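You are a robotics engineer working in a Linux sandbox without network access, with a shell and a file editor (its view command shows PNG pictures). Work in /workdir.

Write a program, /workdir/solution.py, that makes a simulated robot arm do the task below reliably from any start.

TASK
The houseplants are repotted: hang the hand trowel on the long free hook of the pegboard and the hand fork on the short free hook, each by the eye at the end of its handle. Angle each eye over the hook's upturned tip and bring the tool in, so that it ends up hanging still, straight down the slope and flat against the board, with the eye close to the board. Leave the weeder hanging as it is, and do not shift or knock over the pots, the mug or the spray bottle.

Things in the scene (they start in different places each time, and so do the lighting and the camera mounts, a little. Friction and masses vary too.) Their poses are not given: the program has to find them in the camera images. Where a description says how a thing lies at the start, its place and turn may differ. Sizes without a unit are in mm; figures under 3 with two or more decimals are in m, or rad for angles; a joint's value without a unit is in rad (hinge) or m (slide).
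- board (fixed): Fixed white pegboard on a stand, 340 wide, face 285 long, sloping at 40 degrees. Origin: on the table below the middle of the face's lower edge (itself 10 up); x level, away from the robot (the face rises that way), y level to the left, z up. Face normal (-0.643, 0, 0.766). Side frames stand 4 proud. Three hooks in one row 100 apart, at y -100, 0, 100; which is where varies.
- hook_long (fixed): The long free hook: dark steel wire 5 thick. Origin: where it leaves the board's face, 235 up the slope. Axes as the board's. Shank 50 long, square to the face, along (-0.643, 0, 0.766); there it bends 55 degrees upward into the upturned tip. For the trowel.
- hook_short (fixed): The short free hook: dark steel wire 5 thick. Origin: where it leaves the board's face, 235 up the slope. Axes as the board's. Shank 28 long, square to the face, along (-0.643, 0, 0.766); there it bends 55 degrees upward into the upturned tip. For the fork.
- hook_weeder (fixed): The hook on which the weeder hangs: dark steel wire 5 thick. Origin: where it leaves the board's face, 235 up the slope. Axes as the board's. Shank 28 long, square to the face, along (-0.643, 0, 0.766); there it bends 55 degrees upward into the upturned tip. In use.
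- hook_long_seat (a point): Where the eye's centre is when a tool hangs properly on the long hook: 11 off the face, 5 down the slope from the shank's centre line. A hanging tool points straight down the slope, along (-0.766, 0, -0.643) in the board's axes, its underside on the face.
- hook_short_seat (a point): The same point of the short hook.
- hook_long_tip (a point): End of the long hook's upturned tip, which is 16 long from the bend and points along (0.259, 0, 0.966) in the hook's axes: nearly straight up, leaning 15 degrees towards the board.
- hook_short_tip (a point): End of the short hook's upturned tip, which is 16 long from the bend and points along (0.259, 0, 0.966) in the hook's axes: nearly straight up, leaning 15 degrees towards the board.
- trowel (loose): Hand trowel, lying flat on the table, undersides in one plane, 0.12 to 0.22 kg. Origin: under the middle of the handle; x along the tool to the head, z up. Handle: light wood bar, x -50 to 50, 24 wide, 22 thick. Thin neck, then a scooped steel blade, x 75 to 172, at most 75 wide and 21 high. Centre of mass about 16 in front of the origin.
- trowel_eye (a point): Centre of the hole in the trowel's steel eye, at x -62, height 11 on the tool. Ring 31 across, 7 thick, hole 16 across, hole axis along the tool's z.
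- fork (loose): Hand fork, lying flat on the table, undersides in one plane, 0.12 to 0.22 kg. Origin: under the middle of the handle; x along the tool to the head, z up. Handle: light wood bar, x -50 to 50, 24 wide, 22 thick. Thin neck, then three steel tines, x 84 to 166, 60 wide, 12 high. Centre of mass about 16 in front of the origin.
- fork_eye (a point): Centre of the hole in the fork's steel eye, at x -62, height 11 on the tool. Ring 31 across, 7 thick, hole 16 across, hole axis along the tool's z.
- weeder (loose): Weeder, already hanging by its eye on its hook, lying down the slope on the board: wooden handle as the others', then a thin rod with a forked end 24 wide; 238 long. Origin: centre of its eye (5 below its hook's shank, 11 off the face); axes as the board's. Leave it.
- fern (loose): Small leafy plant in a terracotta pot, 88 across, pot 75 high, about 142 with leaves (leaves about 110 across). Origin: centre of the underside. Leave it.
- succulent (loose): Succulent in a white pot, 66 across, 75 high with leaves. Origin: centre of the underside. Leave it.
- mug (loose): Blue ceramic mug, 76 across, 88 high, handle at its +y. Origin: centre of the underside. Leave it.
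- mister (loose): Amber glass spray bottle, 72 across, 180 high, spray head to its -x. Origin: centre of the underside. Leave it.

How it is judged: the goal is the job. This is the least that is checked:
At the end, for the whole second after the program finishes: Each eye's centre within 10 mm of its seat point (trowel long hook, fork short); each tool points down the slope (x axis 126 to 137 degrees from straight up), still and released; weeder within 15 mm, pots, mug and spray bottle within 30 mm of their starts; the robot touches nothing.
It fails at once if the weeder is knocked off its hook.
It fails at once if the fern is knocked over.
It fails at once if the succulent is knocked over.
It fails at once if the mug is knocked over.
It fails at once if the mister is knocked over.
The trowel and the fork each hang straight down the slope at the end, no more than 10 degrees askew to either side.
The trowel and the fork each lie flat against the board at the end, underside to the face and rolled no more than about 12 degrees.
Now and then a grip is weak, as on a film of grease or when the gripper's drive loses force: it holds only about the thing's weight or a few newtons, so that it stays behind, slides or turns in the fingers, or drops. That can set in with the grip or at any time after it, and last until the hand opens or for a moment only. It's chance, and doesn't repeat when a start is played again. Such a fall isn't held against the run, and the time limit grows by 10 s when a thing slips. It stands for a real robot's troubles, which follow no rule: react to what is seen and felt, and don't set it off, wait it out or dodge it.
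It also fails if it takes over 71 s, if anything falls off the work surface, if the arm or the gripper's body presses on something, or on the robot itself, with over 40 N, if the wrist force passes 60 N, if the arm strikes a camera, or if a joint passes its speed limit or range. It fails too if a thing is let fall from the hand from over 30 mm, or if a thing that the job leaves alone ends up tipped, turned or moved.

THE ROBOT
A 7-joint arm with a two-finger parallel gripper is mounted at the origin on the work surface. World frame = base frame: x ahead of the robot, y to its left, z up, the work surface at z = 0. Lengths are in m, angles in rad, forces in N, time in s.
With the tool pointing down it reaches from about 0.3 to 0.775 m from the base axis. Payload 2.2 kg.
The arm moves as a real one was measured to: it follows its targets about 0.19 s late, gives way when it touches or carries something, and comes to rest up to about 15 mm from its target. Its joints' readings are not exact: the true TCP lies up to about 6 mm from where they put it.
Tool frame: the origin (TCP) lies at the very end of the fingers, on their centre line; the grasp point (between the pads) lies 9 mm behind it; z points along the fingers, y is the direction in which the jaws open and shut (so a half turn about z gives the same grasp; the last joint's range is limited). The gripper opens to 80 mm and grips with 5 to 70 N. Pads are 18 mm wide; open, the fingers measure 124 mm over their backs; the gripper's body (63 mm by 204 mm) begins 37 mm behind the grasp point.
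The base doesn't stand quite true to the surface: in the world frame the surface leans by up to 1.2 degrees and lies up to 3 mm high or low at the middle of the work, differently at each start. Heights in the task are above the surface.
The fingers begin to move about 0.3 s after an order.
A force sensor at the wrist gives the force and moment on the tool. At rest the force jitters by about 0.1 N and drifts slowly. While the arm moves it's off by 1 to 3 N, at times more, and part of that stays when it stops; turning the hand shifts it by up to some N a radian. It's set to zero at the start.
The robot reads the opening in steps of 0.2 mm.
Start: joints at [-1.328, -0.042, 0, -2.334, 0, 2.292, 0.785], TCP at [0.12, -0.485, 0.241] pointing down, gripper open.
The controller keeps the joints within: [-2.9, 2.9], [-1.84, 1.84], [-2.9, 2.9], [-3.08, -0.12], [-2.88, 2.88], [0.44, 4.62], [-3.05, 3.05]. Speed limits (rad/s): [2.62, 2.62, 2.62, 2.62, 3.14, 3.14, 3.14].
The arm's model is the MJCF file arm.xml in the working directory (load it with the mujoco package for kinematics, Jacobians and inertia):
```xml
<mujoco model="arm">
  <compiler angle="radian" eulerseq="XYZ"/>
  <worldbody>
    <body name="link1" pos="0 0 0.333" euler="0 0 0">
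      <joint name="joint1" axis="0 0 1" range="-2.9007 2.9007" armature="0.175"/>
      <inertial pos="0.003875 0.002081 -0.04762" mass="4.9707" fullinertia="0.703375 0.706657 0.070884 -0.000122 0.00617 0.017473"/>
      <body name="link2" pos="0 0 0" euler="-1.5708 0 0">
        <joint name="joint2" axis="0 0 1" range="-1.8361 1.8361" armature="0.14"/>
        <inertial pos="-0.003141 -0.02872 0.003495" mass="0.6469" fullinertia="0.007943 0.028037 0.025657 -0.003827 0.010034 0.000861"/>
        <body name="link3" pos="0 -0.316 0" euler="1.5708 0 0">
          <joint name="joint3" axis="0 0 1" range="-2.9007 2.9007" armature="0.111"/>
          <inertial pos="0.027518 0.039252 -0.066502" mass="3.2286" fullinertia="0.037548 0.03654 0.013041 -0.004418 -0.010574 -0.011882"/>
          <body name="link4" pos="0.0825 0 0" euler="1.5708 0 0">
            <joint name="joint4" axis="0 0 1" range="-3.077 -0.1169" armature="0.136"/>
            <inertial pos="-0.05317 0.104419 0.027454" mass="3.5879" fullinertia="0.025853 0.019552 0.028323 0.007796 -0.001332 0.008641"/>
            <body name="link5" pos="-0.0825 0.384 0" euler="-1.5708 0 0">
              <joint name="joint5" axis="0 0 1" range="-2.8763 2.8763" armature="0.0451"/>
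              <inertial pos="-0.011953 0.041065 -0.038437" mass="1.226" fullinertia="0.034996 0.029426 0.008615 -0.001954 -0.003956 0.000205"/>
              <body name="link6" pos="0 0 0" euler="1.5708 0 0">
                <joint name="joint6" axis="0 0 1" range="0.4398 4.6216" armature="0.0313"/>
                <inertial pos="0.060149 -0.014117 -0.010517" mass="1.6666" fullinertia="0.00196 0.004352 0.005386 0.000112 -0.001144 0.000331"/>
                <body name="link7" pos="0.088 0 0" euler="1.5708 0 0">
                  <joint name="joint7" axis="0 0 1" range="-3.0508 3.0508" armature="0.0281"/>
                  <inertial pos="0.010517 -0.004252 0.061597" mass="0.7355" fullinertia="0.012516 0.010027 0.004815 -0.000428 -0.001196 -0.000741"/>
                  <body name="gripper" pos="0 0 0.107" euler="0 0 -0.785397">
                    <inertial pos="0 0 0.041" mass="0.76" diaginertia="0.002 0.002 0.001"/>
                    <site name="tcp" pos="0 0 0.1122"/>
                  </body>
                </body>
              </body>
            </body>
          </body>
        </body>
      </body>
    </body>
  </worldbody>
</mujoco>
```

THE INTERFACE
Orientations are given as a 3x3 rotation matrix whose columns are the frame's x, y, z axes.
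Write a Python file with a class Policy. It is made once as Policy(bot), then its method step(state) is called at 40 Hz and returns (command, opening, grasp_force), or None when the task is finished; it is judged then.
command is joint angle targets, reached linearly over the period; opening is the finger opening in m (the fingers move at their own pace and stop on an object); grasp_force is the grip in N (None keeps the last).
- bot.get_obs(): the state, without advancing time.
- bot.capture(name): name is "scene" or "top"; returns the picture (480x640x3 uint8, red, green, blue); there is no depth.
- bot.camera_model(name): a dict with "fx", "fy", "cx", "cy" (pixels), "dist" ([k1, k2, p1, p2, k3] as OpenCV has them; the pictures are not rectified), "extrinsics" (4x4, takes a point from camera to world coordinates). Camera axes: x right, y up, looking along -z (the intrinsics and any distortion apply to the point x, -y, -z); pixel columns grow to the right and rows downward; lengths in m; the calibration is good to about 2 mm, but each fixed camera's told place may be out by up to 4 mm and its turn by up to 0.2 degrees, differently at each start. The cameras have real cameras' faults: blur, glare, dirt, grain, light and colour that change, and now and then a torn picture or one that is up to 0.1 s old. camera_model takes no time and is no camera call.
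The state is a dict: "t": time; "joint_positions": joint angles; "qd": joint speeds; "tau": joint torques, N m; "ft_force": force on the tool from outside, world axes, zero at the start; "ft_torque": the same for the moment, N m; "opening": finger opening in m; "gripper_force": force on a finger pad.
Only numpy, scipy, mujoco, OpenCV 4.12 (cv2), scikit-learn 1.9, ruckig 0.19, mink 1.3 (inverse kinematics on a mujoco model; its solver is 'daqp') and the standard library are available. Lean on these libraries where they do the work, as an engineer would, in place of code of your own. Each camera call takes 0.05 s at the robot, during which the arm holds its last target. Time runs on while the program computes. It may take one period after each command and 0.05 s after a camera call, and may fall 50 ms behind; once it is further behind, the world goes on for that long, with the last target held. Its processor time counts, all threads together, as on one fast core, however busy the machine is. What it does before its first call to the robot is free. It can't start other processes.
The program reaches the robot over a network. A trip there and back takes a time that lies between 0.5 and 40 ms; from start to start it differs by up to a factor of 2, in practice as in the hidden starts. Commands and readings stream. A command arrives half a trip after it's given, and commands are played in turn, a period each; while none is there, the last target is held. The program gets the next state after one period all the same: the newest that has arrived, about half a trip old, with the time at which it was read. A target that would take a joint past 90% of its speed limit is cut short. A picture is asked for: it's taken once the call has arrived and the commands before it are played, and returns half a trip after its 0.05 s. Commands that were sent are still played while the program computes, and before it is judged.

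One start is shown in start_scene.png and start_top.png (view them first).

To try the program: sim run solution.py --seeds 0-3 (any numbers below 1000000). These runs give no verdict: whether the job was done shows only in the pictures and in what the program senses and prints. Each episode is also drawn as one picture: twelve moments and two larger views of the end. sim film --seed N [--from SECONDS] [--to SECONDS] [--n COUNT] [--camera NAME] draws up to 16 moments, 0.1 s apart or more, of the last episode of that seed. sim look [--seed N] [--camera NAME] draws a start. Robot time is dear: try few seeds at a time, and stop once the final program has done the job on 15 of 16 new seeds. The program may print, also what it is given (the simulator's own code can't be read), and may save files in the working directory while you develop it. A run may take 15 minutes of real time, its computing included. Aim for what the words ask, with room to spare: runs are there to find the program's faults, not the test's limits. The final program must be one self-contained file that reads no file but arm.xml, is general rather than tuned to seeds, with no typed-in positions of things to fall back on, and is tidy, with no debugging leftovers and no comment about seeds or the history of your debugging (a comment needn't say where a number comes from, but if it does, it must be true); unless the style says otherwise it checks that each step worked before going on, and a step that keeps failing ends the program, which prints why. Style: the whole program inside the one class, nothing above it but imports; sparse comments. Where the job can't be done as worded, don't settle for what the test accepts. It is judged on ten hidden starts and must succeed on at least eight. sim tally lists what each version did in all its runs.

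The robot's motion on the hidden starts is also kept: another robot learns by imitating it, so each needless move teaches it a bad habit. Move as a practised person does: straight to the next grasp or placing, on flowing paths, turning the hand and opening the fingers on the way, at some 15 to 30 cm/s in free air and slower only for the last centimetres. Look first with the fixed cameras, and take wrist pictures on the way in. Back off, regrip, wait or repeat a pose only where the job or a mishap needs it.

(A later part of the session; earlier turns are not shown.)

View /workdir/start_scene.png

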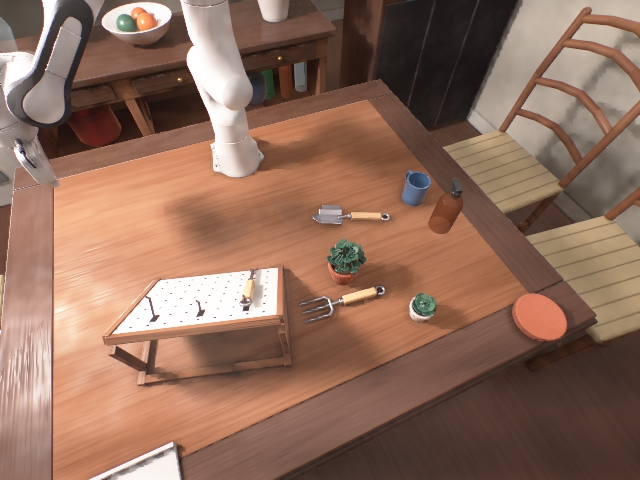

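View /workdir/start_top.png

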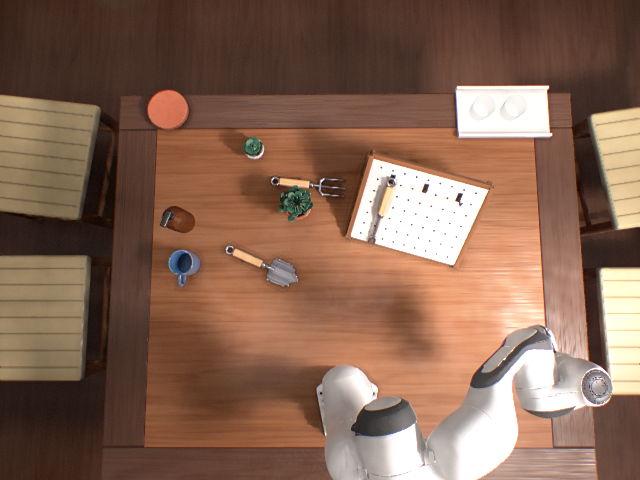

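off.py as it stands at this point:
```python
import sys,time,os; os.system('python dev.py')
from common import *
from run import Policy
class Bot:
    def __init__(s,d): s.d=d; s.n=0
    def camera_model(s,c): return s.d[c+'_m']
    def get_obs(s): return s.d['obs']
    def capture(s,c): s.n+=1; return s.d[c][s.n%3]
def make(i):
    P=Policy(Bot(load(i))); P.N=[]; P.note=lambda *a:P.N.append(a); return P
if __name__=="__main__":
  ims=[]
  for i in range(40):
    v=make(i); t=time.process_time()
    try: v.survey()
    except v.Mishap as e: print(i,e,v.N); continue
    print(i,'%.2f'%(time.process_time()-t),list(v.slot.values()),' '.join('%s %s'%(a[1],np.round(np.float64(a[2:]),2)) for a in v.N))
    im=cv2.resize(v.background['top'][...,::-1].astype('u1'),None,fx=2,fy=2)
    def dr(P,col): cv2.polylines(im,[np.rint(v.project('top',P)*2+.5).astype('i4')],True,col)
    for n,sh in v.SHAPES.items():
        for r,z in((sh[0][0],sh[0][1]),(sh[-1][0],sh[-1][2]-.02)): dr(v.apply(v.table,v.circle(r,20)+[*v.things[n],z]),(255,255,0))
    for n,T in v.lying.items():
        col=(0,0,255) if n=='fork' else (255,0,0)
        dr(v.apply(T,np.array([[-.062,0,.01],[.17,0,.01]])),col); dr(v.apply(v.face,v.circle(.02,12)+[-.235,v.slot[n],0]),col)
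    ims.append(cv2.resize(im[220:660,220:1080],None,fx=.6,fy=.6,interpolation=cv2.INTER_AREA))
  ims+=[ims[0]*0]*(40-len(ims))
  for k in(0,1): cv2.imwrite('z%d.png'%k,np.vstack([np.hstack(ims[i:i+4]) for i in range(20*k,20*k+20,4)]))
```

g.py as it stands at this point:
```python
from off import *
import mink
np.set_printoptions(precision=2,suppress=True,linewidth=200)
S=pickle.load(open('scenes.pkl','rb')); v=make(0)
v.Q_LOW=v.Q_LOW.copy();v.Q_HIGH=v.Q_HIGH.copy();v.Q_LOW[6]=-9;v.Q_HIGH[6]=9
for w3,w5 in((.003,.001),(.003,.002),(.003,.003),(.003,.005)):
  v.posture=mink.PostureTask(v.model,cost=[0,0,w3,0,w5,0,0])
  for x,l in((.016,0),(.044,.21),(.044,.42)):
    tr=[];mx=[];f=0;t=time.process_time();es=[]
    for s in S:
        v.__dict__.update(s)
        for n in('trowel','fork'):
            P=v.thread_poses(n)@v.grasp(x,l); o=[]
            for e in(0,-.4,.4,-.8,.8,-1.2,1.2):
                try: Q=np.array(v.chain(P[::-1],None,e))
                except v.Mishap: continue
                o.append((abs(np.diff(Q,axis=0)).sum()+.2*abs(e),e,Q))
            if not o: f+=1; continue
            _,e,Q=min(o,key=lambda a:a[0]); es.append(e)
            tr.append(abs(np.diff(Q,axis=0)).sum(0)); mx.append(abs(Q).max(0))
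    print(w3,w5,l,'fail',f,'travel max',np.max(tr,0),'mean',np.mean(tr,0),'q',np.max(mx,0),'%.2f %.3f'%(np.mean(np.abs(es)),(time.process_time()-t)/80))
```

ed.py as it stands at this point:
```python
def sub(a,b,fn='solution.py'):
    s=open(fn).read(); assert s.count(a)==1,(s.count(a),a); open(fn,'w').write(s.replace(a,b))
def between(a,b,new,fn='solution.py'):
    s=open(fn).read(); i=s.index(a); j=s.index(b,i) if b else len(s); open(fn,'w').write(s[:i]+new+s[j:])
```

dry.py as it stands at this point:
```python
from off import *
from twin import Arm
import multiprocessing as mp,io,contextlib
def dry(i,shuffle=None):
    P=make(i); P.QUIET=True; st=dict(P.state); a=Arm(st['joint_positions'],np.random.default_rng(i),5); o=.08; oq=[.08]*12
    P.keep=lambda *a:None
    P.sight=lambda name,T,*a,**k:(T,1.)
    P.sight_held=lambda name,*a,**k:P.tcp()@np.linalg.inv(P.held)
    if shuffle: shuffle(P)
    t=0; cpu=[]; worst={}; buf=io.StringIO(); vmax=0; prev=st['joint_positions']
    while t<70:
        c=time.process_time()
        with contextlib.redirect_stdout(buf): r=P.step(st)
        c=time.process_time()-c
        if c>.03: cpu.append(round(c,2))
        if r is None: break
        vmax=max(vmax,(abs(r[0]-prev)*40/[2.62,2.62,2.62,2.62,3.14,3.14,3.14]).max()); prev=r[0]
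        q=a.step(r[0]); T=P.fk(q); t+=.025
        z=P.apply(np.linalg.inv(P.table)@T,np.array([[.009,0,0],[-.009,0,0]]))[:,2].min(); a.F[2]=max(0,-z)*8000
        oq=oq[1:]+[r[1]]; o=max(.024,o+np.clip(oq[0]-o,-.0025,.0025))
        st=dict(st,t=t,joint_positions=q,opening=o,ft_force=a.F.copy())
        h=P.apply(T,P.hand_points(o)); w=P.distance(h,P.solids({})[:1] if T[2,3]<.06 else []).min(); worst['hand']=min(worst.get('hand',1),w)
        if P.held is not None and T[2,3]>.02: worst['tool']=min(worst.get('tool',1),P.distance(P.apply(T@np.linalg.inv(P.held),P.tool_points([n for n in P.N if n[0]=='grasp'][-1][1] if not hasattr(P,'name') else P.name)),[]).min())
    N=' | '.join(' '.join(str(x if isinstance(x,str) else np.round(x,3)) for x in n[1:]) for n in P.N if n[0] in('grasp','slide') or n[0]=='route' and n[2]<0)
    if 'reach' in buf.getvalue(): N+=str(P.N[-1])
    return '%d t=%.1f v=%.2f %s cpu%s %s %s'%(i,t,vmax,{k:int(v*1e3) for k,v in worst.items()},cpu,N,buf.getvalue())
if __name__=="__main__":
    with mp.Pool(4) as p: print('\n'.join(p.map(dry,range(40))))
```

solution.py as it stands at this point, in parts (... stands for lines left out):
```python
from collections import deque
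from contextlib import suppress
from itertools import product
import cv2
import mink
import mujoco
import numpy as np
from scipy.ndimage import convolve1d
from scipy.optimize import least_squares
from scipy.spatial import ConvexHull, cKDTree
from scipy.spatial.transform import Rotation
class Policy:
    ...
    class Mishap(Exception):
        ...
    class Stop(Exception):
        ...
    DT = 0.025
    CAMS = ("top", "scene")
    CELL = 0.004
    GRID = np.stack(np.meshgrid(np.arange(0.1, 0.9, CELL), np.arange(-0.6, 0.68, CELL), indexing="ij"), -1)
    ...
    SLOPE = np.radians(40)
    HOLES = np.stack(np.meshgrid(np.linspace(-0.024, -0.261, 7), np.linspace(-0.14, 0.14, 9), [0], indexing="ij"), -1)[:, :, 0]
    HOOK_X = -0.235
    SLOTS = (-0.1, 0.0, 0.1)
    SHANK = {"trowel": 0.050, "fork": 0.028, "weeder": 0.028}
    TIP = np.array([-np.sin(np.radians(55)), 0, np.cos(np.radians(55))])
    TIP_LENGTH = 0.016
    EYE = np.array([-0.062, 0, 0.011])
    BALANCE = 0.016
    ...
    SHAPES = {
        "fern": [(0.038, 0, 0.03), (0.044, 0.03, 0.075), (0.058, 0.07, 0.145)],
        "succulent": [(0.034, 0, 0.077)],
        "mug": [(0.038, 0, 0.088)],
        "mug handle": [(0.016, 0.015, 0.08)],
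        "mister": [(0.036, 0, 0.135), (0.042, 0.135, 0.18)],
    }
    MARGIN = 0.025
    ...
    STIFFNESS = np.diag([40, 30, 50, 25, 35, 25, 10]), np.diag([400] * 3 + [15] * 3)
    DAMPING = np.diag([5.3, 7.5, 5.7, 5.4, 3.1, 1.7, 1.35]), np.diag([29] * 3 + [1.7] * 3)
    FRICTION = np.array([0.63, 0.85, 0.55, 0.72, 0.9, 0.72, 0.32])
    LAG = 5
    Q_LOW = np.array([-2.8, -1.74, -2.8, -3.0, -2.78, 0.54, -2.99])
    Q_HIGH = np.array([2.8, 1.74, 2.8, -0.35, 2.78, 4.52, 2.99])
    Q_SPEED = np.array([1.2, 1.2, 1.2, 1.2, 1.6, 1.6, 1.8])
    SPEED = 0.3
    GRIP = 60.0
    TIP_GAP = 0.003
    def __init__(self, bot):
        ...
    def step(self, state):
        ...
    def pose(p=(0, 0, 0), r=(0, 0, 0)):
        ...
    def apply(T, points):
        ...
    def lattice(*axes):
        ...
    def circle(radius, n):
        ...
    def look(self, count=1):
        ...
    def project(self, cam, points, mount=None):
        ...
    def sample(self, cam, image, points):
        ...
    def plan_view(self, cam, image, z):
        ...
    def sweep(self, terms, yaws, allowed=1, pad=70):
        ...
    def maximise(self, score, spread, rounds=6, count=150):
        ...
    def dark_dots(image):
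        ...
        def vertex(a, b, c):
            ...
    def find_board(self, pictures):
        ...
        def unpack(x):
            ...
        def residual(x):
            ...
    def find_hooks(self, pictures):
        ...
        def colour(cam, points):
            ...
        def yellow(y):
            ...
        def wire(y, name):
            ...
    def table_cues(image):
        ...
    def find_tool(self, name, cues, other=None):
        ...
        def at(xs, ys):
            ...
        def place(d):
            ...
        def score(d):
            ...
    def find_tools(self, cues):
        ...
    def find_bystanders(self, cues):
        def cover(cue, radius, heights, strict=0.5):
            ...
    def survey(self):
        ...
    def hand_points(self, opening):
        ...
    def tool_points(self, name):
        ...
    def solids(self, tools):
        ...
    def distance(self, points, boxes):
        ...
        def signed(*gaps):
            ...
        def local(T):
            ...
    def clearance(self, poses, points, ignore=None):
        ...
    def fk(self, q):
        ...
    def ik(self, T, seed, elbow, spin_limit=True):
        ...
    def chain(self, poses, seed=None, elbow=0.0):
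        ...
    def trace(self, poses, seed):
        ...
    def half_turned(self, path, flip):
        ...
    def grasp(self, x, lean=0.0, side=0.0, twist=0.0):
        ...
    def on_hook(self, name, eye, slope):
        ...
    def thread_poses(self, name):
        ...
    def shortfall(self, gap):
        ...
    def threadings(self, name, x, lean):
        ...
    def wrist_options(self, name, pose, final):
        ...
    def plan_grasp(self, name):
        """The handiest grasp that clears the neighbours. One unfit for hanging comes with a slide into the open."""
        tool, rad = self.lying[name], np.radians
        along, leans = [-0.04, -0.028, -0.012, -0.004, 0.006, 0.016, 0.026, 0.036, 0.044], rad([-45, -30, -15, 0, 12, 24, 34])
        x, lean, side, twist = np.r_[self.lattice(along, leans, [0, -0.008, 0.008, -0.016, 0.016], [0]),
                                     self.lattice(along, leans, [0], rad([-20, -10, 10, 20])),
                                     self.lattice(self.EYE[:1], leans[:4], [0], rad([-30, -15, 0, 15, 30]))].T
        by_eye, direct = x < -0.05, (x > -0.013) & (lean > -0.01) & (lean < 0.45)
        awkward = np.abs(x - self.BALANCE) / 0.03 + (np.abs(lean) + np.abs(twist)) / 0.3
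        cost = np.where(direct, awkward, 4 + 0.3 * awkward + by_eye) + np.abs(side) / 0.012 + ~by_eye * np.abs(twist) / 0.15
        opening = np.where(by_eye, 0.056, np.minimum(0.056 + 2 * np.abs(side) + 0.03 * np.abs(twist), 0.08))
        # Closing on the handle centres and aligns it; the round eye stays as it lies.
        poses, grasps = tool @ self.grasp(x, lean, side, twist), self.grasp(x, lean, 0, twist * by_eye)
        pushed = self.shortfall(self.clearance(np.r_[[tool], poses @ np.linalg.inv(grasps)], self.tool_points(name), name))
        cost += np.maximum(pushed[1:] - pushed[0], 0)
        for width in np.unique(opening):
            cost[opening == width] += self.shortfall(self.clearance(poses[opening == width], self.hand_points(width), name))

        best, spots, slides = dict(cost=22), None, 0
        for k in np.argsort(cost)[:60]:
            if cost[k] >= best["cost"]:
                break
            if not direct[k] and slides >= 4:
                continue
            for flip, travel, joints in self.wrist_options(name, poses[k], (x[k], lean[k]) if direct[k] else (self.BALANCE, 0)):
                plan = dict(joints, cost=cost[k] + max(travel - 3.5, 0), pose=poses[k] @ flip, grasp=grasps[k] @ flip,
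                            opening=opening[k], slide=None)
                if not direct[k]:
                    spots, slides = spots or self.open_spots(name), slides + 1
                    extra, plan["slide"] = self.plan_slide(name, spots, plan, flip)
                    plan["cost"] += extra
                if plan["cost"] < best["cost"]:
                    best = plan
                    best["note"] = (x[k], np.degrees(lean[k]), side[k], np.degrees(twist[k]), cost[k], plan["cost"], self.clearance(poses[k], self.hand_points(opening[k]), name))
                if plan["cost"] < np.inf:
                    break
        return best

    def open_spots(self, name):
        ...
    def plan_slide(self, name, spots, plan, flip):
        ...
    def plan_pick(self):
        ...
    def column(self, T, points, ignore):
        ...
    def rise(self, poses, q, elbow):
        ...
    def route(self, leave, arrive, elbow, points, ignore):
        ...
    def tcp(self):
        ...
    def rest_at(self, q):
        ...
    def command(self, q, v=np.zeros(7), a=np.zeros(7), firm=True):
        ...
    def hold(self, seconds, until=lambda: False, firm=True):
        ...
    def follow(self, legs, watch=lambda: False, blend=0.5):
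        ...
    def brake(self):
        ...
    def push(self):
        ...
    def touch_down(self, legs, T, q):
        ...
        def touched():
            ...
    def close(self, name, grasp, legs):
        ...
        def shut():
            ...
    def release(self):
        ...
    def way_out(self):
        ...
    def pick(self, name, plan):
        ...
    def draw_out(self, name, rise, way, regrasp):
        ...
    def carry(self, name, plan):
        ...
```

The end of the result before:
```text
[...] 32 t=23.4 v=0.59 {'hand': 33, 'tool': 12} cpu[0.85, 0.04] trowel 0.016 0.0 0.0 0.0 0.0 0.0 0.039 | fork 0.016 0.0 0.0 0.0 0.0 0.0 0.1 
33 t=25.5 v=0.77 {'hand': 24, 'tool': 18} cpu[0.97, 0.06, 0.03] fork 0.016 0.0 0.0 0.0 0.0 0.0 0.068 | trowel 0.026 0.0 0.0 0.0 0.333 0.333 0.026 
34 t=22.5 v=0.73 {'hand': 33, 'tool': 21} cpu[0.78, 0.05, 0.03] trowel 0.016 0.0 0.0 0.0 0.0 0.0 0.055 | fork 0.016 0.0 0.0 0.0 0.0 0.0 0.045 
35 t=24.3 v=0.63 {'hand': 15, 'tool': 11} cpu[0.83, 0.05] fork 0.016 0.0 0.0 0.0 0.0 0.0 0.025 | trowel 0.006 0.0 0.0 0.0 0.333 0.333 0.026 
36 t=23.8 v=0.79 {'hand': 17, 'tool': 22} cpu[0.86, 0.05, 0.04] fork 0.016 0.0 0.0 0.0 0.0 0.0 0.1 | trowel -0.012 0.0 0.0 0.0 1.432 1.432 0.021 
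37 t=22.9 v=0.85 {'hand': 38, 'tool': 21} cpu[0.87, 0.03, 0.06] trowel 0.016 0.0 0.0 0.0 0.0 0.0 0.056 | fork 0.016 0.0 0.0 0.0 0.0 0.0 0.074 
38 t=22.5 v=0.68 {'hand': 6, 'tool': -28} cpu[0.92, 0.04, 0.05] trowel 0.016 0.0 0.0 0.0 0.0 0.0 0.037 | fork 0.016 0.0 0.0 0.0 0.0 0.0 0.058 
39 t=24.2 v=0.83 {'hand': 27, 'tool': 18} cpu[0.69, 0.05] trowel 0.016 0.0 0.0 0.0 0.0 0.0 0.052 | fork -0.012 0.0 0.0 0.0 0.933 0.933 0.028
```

```bash
cd /workdir; cat > g.py <<'E'
from off import *
S=pickle.load(open('scenes.pkl','rb')); v=make(0); ims=[]
for i,n in((11,'fork'),(17,'trowel'),(23,'trowel'),(38,'trowel'),(13,'trowel')):
    v.__dict__.update(S[i]); v.lying={n:v.lying[n]}; T=v.lying[n]; v.known_threadings={}
    x,y=np.meshgrid(np.arange(-.3,.3,.0015),np.arange(.3,-.3,-.0015)); im=np.zeros(x.shape+(3,),'u1')
    for c,z in enumerate((.01,.06,.12)): im[...,c]=(v.distance(v.apply(T,np.dstack([x,y,x*0+z]).reshape(-1,3)),v.solids(v.lying))<0).reshape(x.shape)*255
    b=v.apply(np.linalg.inv(T),np.zeros((1,3)))[0]; cv2.line(im,(200,200),(int(200+b[0]*100),int(200-b[1]*100)),(0,255,255)); im[:,0]=128; ims.append(im)
    ps=v.plan_slide; 
    def w(*a):
        r=ps(*a); print('   slide',round(a[2]['cost'],1),round(r[0],1),'spots',a[1][0][[0,-1]].round(1)); return r
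    v.plan_slide=w; print(i); p=v.plan_grasp(n); print(p.get('note')); del v.plan_slide
    if 'pose' in p:
        v.held=p['grasp']; load=np.r_[v.hand_points(0.024), v.apply(np.linalg.inv(v.held), v.tool_points(n))]; C=v.column(p['pose'],load,n); print(v.clearance(C,load,n),(C[-1]-p['pose'])[:3,3]); v.held=None
cv2.imwrite('z.png',np.hstack(ims))
E
python g.py
```

View /workdir/z.png

```text
11
None
17
   slide 21.1 62.1 spots [1.2 2.5]
   slide 21.2 29.6 spots [1.2 2.5]
None
23
   slide 14.6 93.9 spots [1.  7.1]
   slide 16.2 120.6 spots [1.  7.1]
   slide 16.5 88.6 spots [1.  7.1]
   slide 17.3 88.2 spots [1.  7.1]
None
38
(np.float64(0.016), np.float64(0.0), np.float64(0.0), np.float64(0.0), np.float64(0.0), np.float64(0.0), np.float32(0.03673798))
[0.01005492 0.01199352 0.02770821 0.02704527 0.02704789 0.0474427
 0.08347626] [0.0476314 0.0275    0.22     ]
13
(np.float64(-0.004), np.float64(0.0), np.float64(0.0), np.float64(0.0), np.float64(0.6666666666666667), np.float64(0.6666666666666667), np.float32(0.031338073))
[0.0086356  0.01688942 0.02726477 0.02689637 0.02652827 0.03598872
 0.05716455] [0.055 0.    0.22 ]
```

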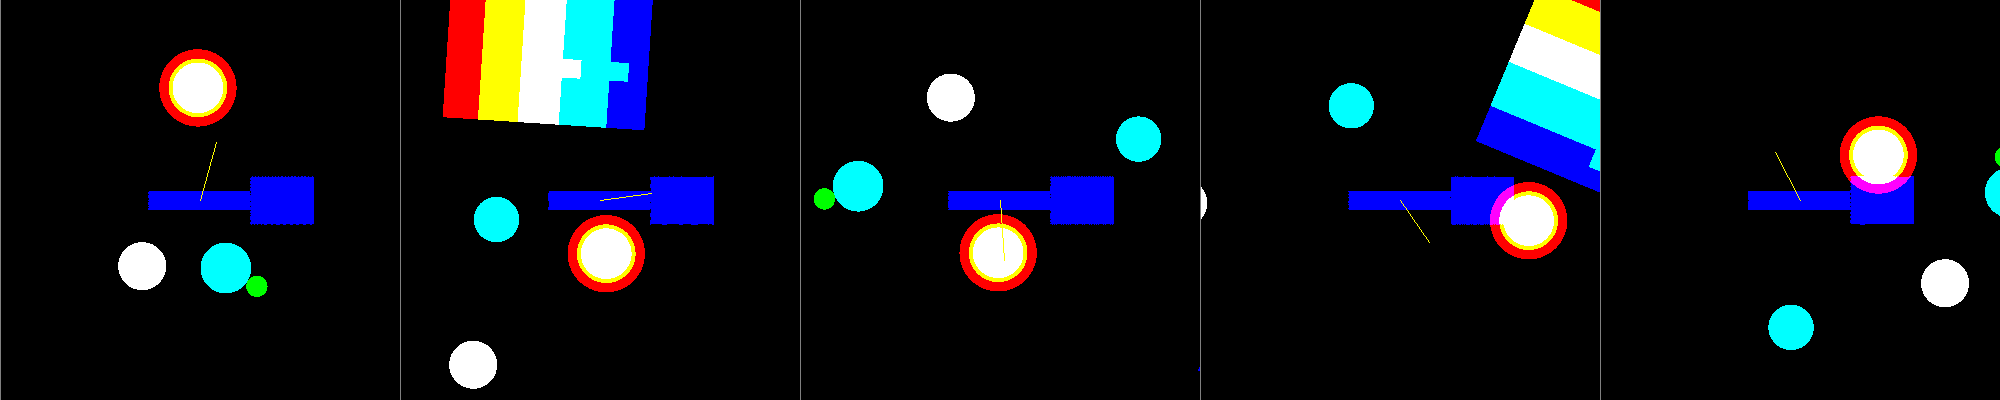

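```bash
cd /workdir; python - <<'E'
from ed import *
between('        along, leans = [','        by_eye, direct','''        along, leans = [-0.04, -0.028, -0.012, -0.004, 0.006, 0.016, 0.026, 0.036, 0.044, 0.056], rad([-45, -30, -15, 0, 12, 24, 36])
        x, lean, side, twist = np.r_[self.lattice(along, leans, [0, -0.008, 0.008, -0.016, 0.016], rad([0, -10, 10, -20, 20])),
                                     self.lattice(self.EYE[:1], leans[:4], [0, -0.012, 0.012], rad([-30, -15, 0, 15, 30]))].T
''')
sub('(x > -0.013) & (lean','(x > -0.013) & (x < 0.05) & (lean')
sub('np.where(by_eye, 0.056, np.minimum(0.056 + 2 * np.abs(side) + 0.03 * np.abs(twist), 0.08))','np.where((side == 0) & (by_eye | (twist == 0)), 0.056, 0.08)')
sub('np.abs(side) / 0.012 + ~by_eye * np.abs(twist) / 0.15','np.abs(side) / 0.012 + ~by_eye * np.abs(twist) / (0.15 + 0.15 * ~direct)')
sub("w=P.distance(h,","w=P.distance(h,",'dry.py')
E
sed -i 's/((11,.fork.),/((11,"fork"),/' g.py; python g.py; cat > g2.py <<'E'
import dry,numpy as np
def sh(P):
    r=P.route
    def w(*a):
        p=r(*a); print(P.N[-1]); print((P.clearance(np.array([P.fk(q) for q in p]),a[3],a[4])*1e3).astype(int),file=__import__('sys').stderr); return p
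    P.route=w
print(dry.dry(38,sh))
E
python g2.py
```

```text
11
   slide 11.5 1.4 spots [1.2 2.3]
(np.float64(0.056), np.float64(36.0), np.float64(0.008), np.float64(20.0), np.float64(11.453752356960862), np.float64(12.853752356960863), np.float32(0.012786679))
[0.02140068 0.03086561 0.02647586 0.0302957  0.05169453 0.05279649
 0.06983893] [-0.0476314  0.0275     0.22     ]
17
   slide 15.9 1.2 spots [1.2 2.5]
   slide 16.5 1.2 spots [1.2 2.5]
   slide 17.0 1.2 spots [1.2 2.5]
(np.float64(0.056), np.float64(36.0), np.float64(0.016), np.float64(20.0), np.float64(15.855389347368964), np.float64(17.055389347368966), np.float32(0.008780854))
[0.0229891  0.02771663 0.0319588  0.03150131 0.03104579 0.0483967
 0.08315157] [ 0.    -0.035  0.22 ]
23
   slide 10.1 20.2 spots [1.  7.1]
   slide 10.5 20.3 spots [1.  7.1]
   slide 10.5 39.9 spots [1.  7.1]
   slide 10.9 31.4 spots [1.  7.1]
(np.float64(0.044), np.float64(24.000000000000004), np.float64(0.016), np.float64(20.0), np.float64(14.48802606176037), np.float64(14.48802606176037), np.float32(0.010068764))
[0.01216998 0.00745543 0.00918912 0.02837348 0.0370433  0.0644013
 0.07725796] [0.0476314 0.0275    0.22     ]
38
(np.float64(0.016), np.float64(0.0), np.float64(0.0), np.float64(0.0), np.float64(0.0), np.float64(0.0), np.float32(0.03673798))
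[0.01005492 0.01199352 0.02770821 0.02704527 0.02704789 0.0474427
 0.08347626] [0.0476314 0.0275    0.22     ]
13
(np.float64(-0.004), np.float64(0.0), np.float64(0.0), np.float64(0.0), np.float64(0.6666666666666667), np.float64(0.6666666666666667), np.float32(0.031338073))
[0.0086356  0.01688942 0.02726477 0.02689637 0.02652827 0.03598872
 0.05716455] [0.055 0.    0.22 ]
38 t=22.5 v=0.68 {'hand': 6, 'tool': -28} cpu[1.75, 0.04, 0.29] trowel 0.016 0.0 0.0 0.0 0.0 0.0 0.037 | fork 0.016 0.0 0.0 0.0 0.0 0.0 0.058 ('route', 2, 0, 0, 1)
('route', 10, 0, 3, 0)
('route', 2, 0, 0, 1)
('route', 4, 0, 0, 2)

[100 100 100 100 100 100 100 100 100  80  55  44  43  42  34  35  49  71
  79  85  80  48]
[27 27 27 46 53 54 55 56 58 58 58 57 56 55 53 50 47 44 41 31 20 16 14 11]
[ 19  31  32  29  34  42  46  41  41  44  52  64  79  96 100  84  67  58
  53  52  52  52]
[52 51 48 48 52 58 70 60 35 35 61 67 62 50 53 63 69 68 69 65 49 25 11]
```

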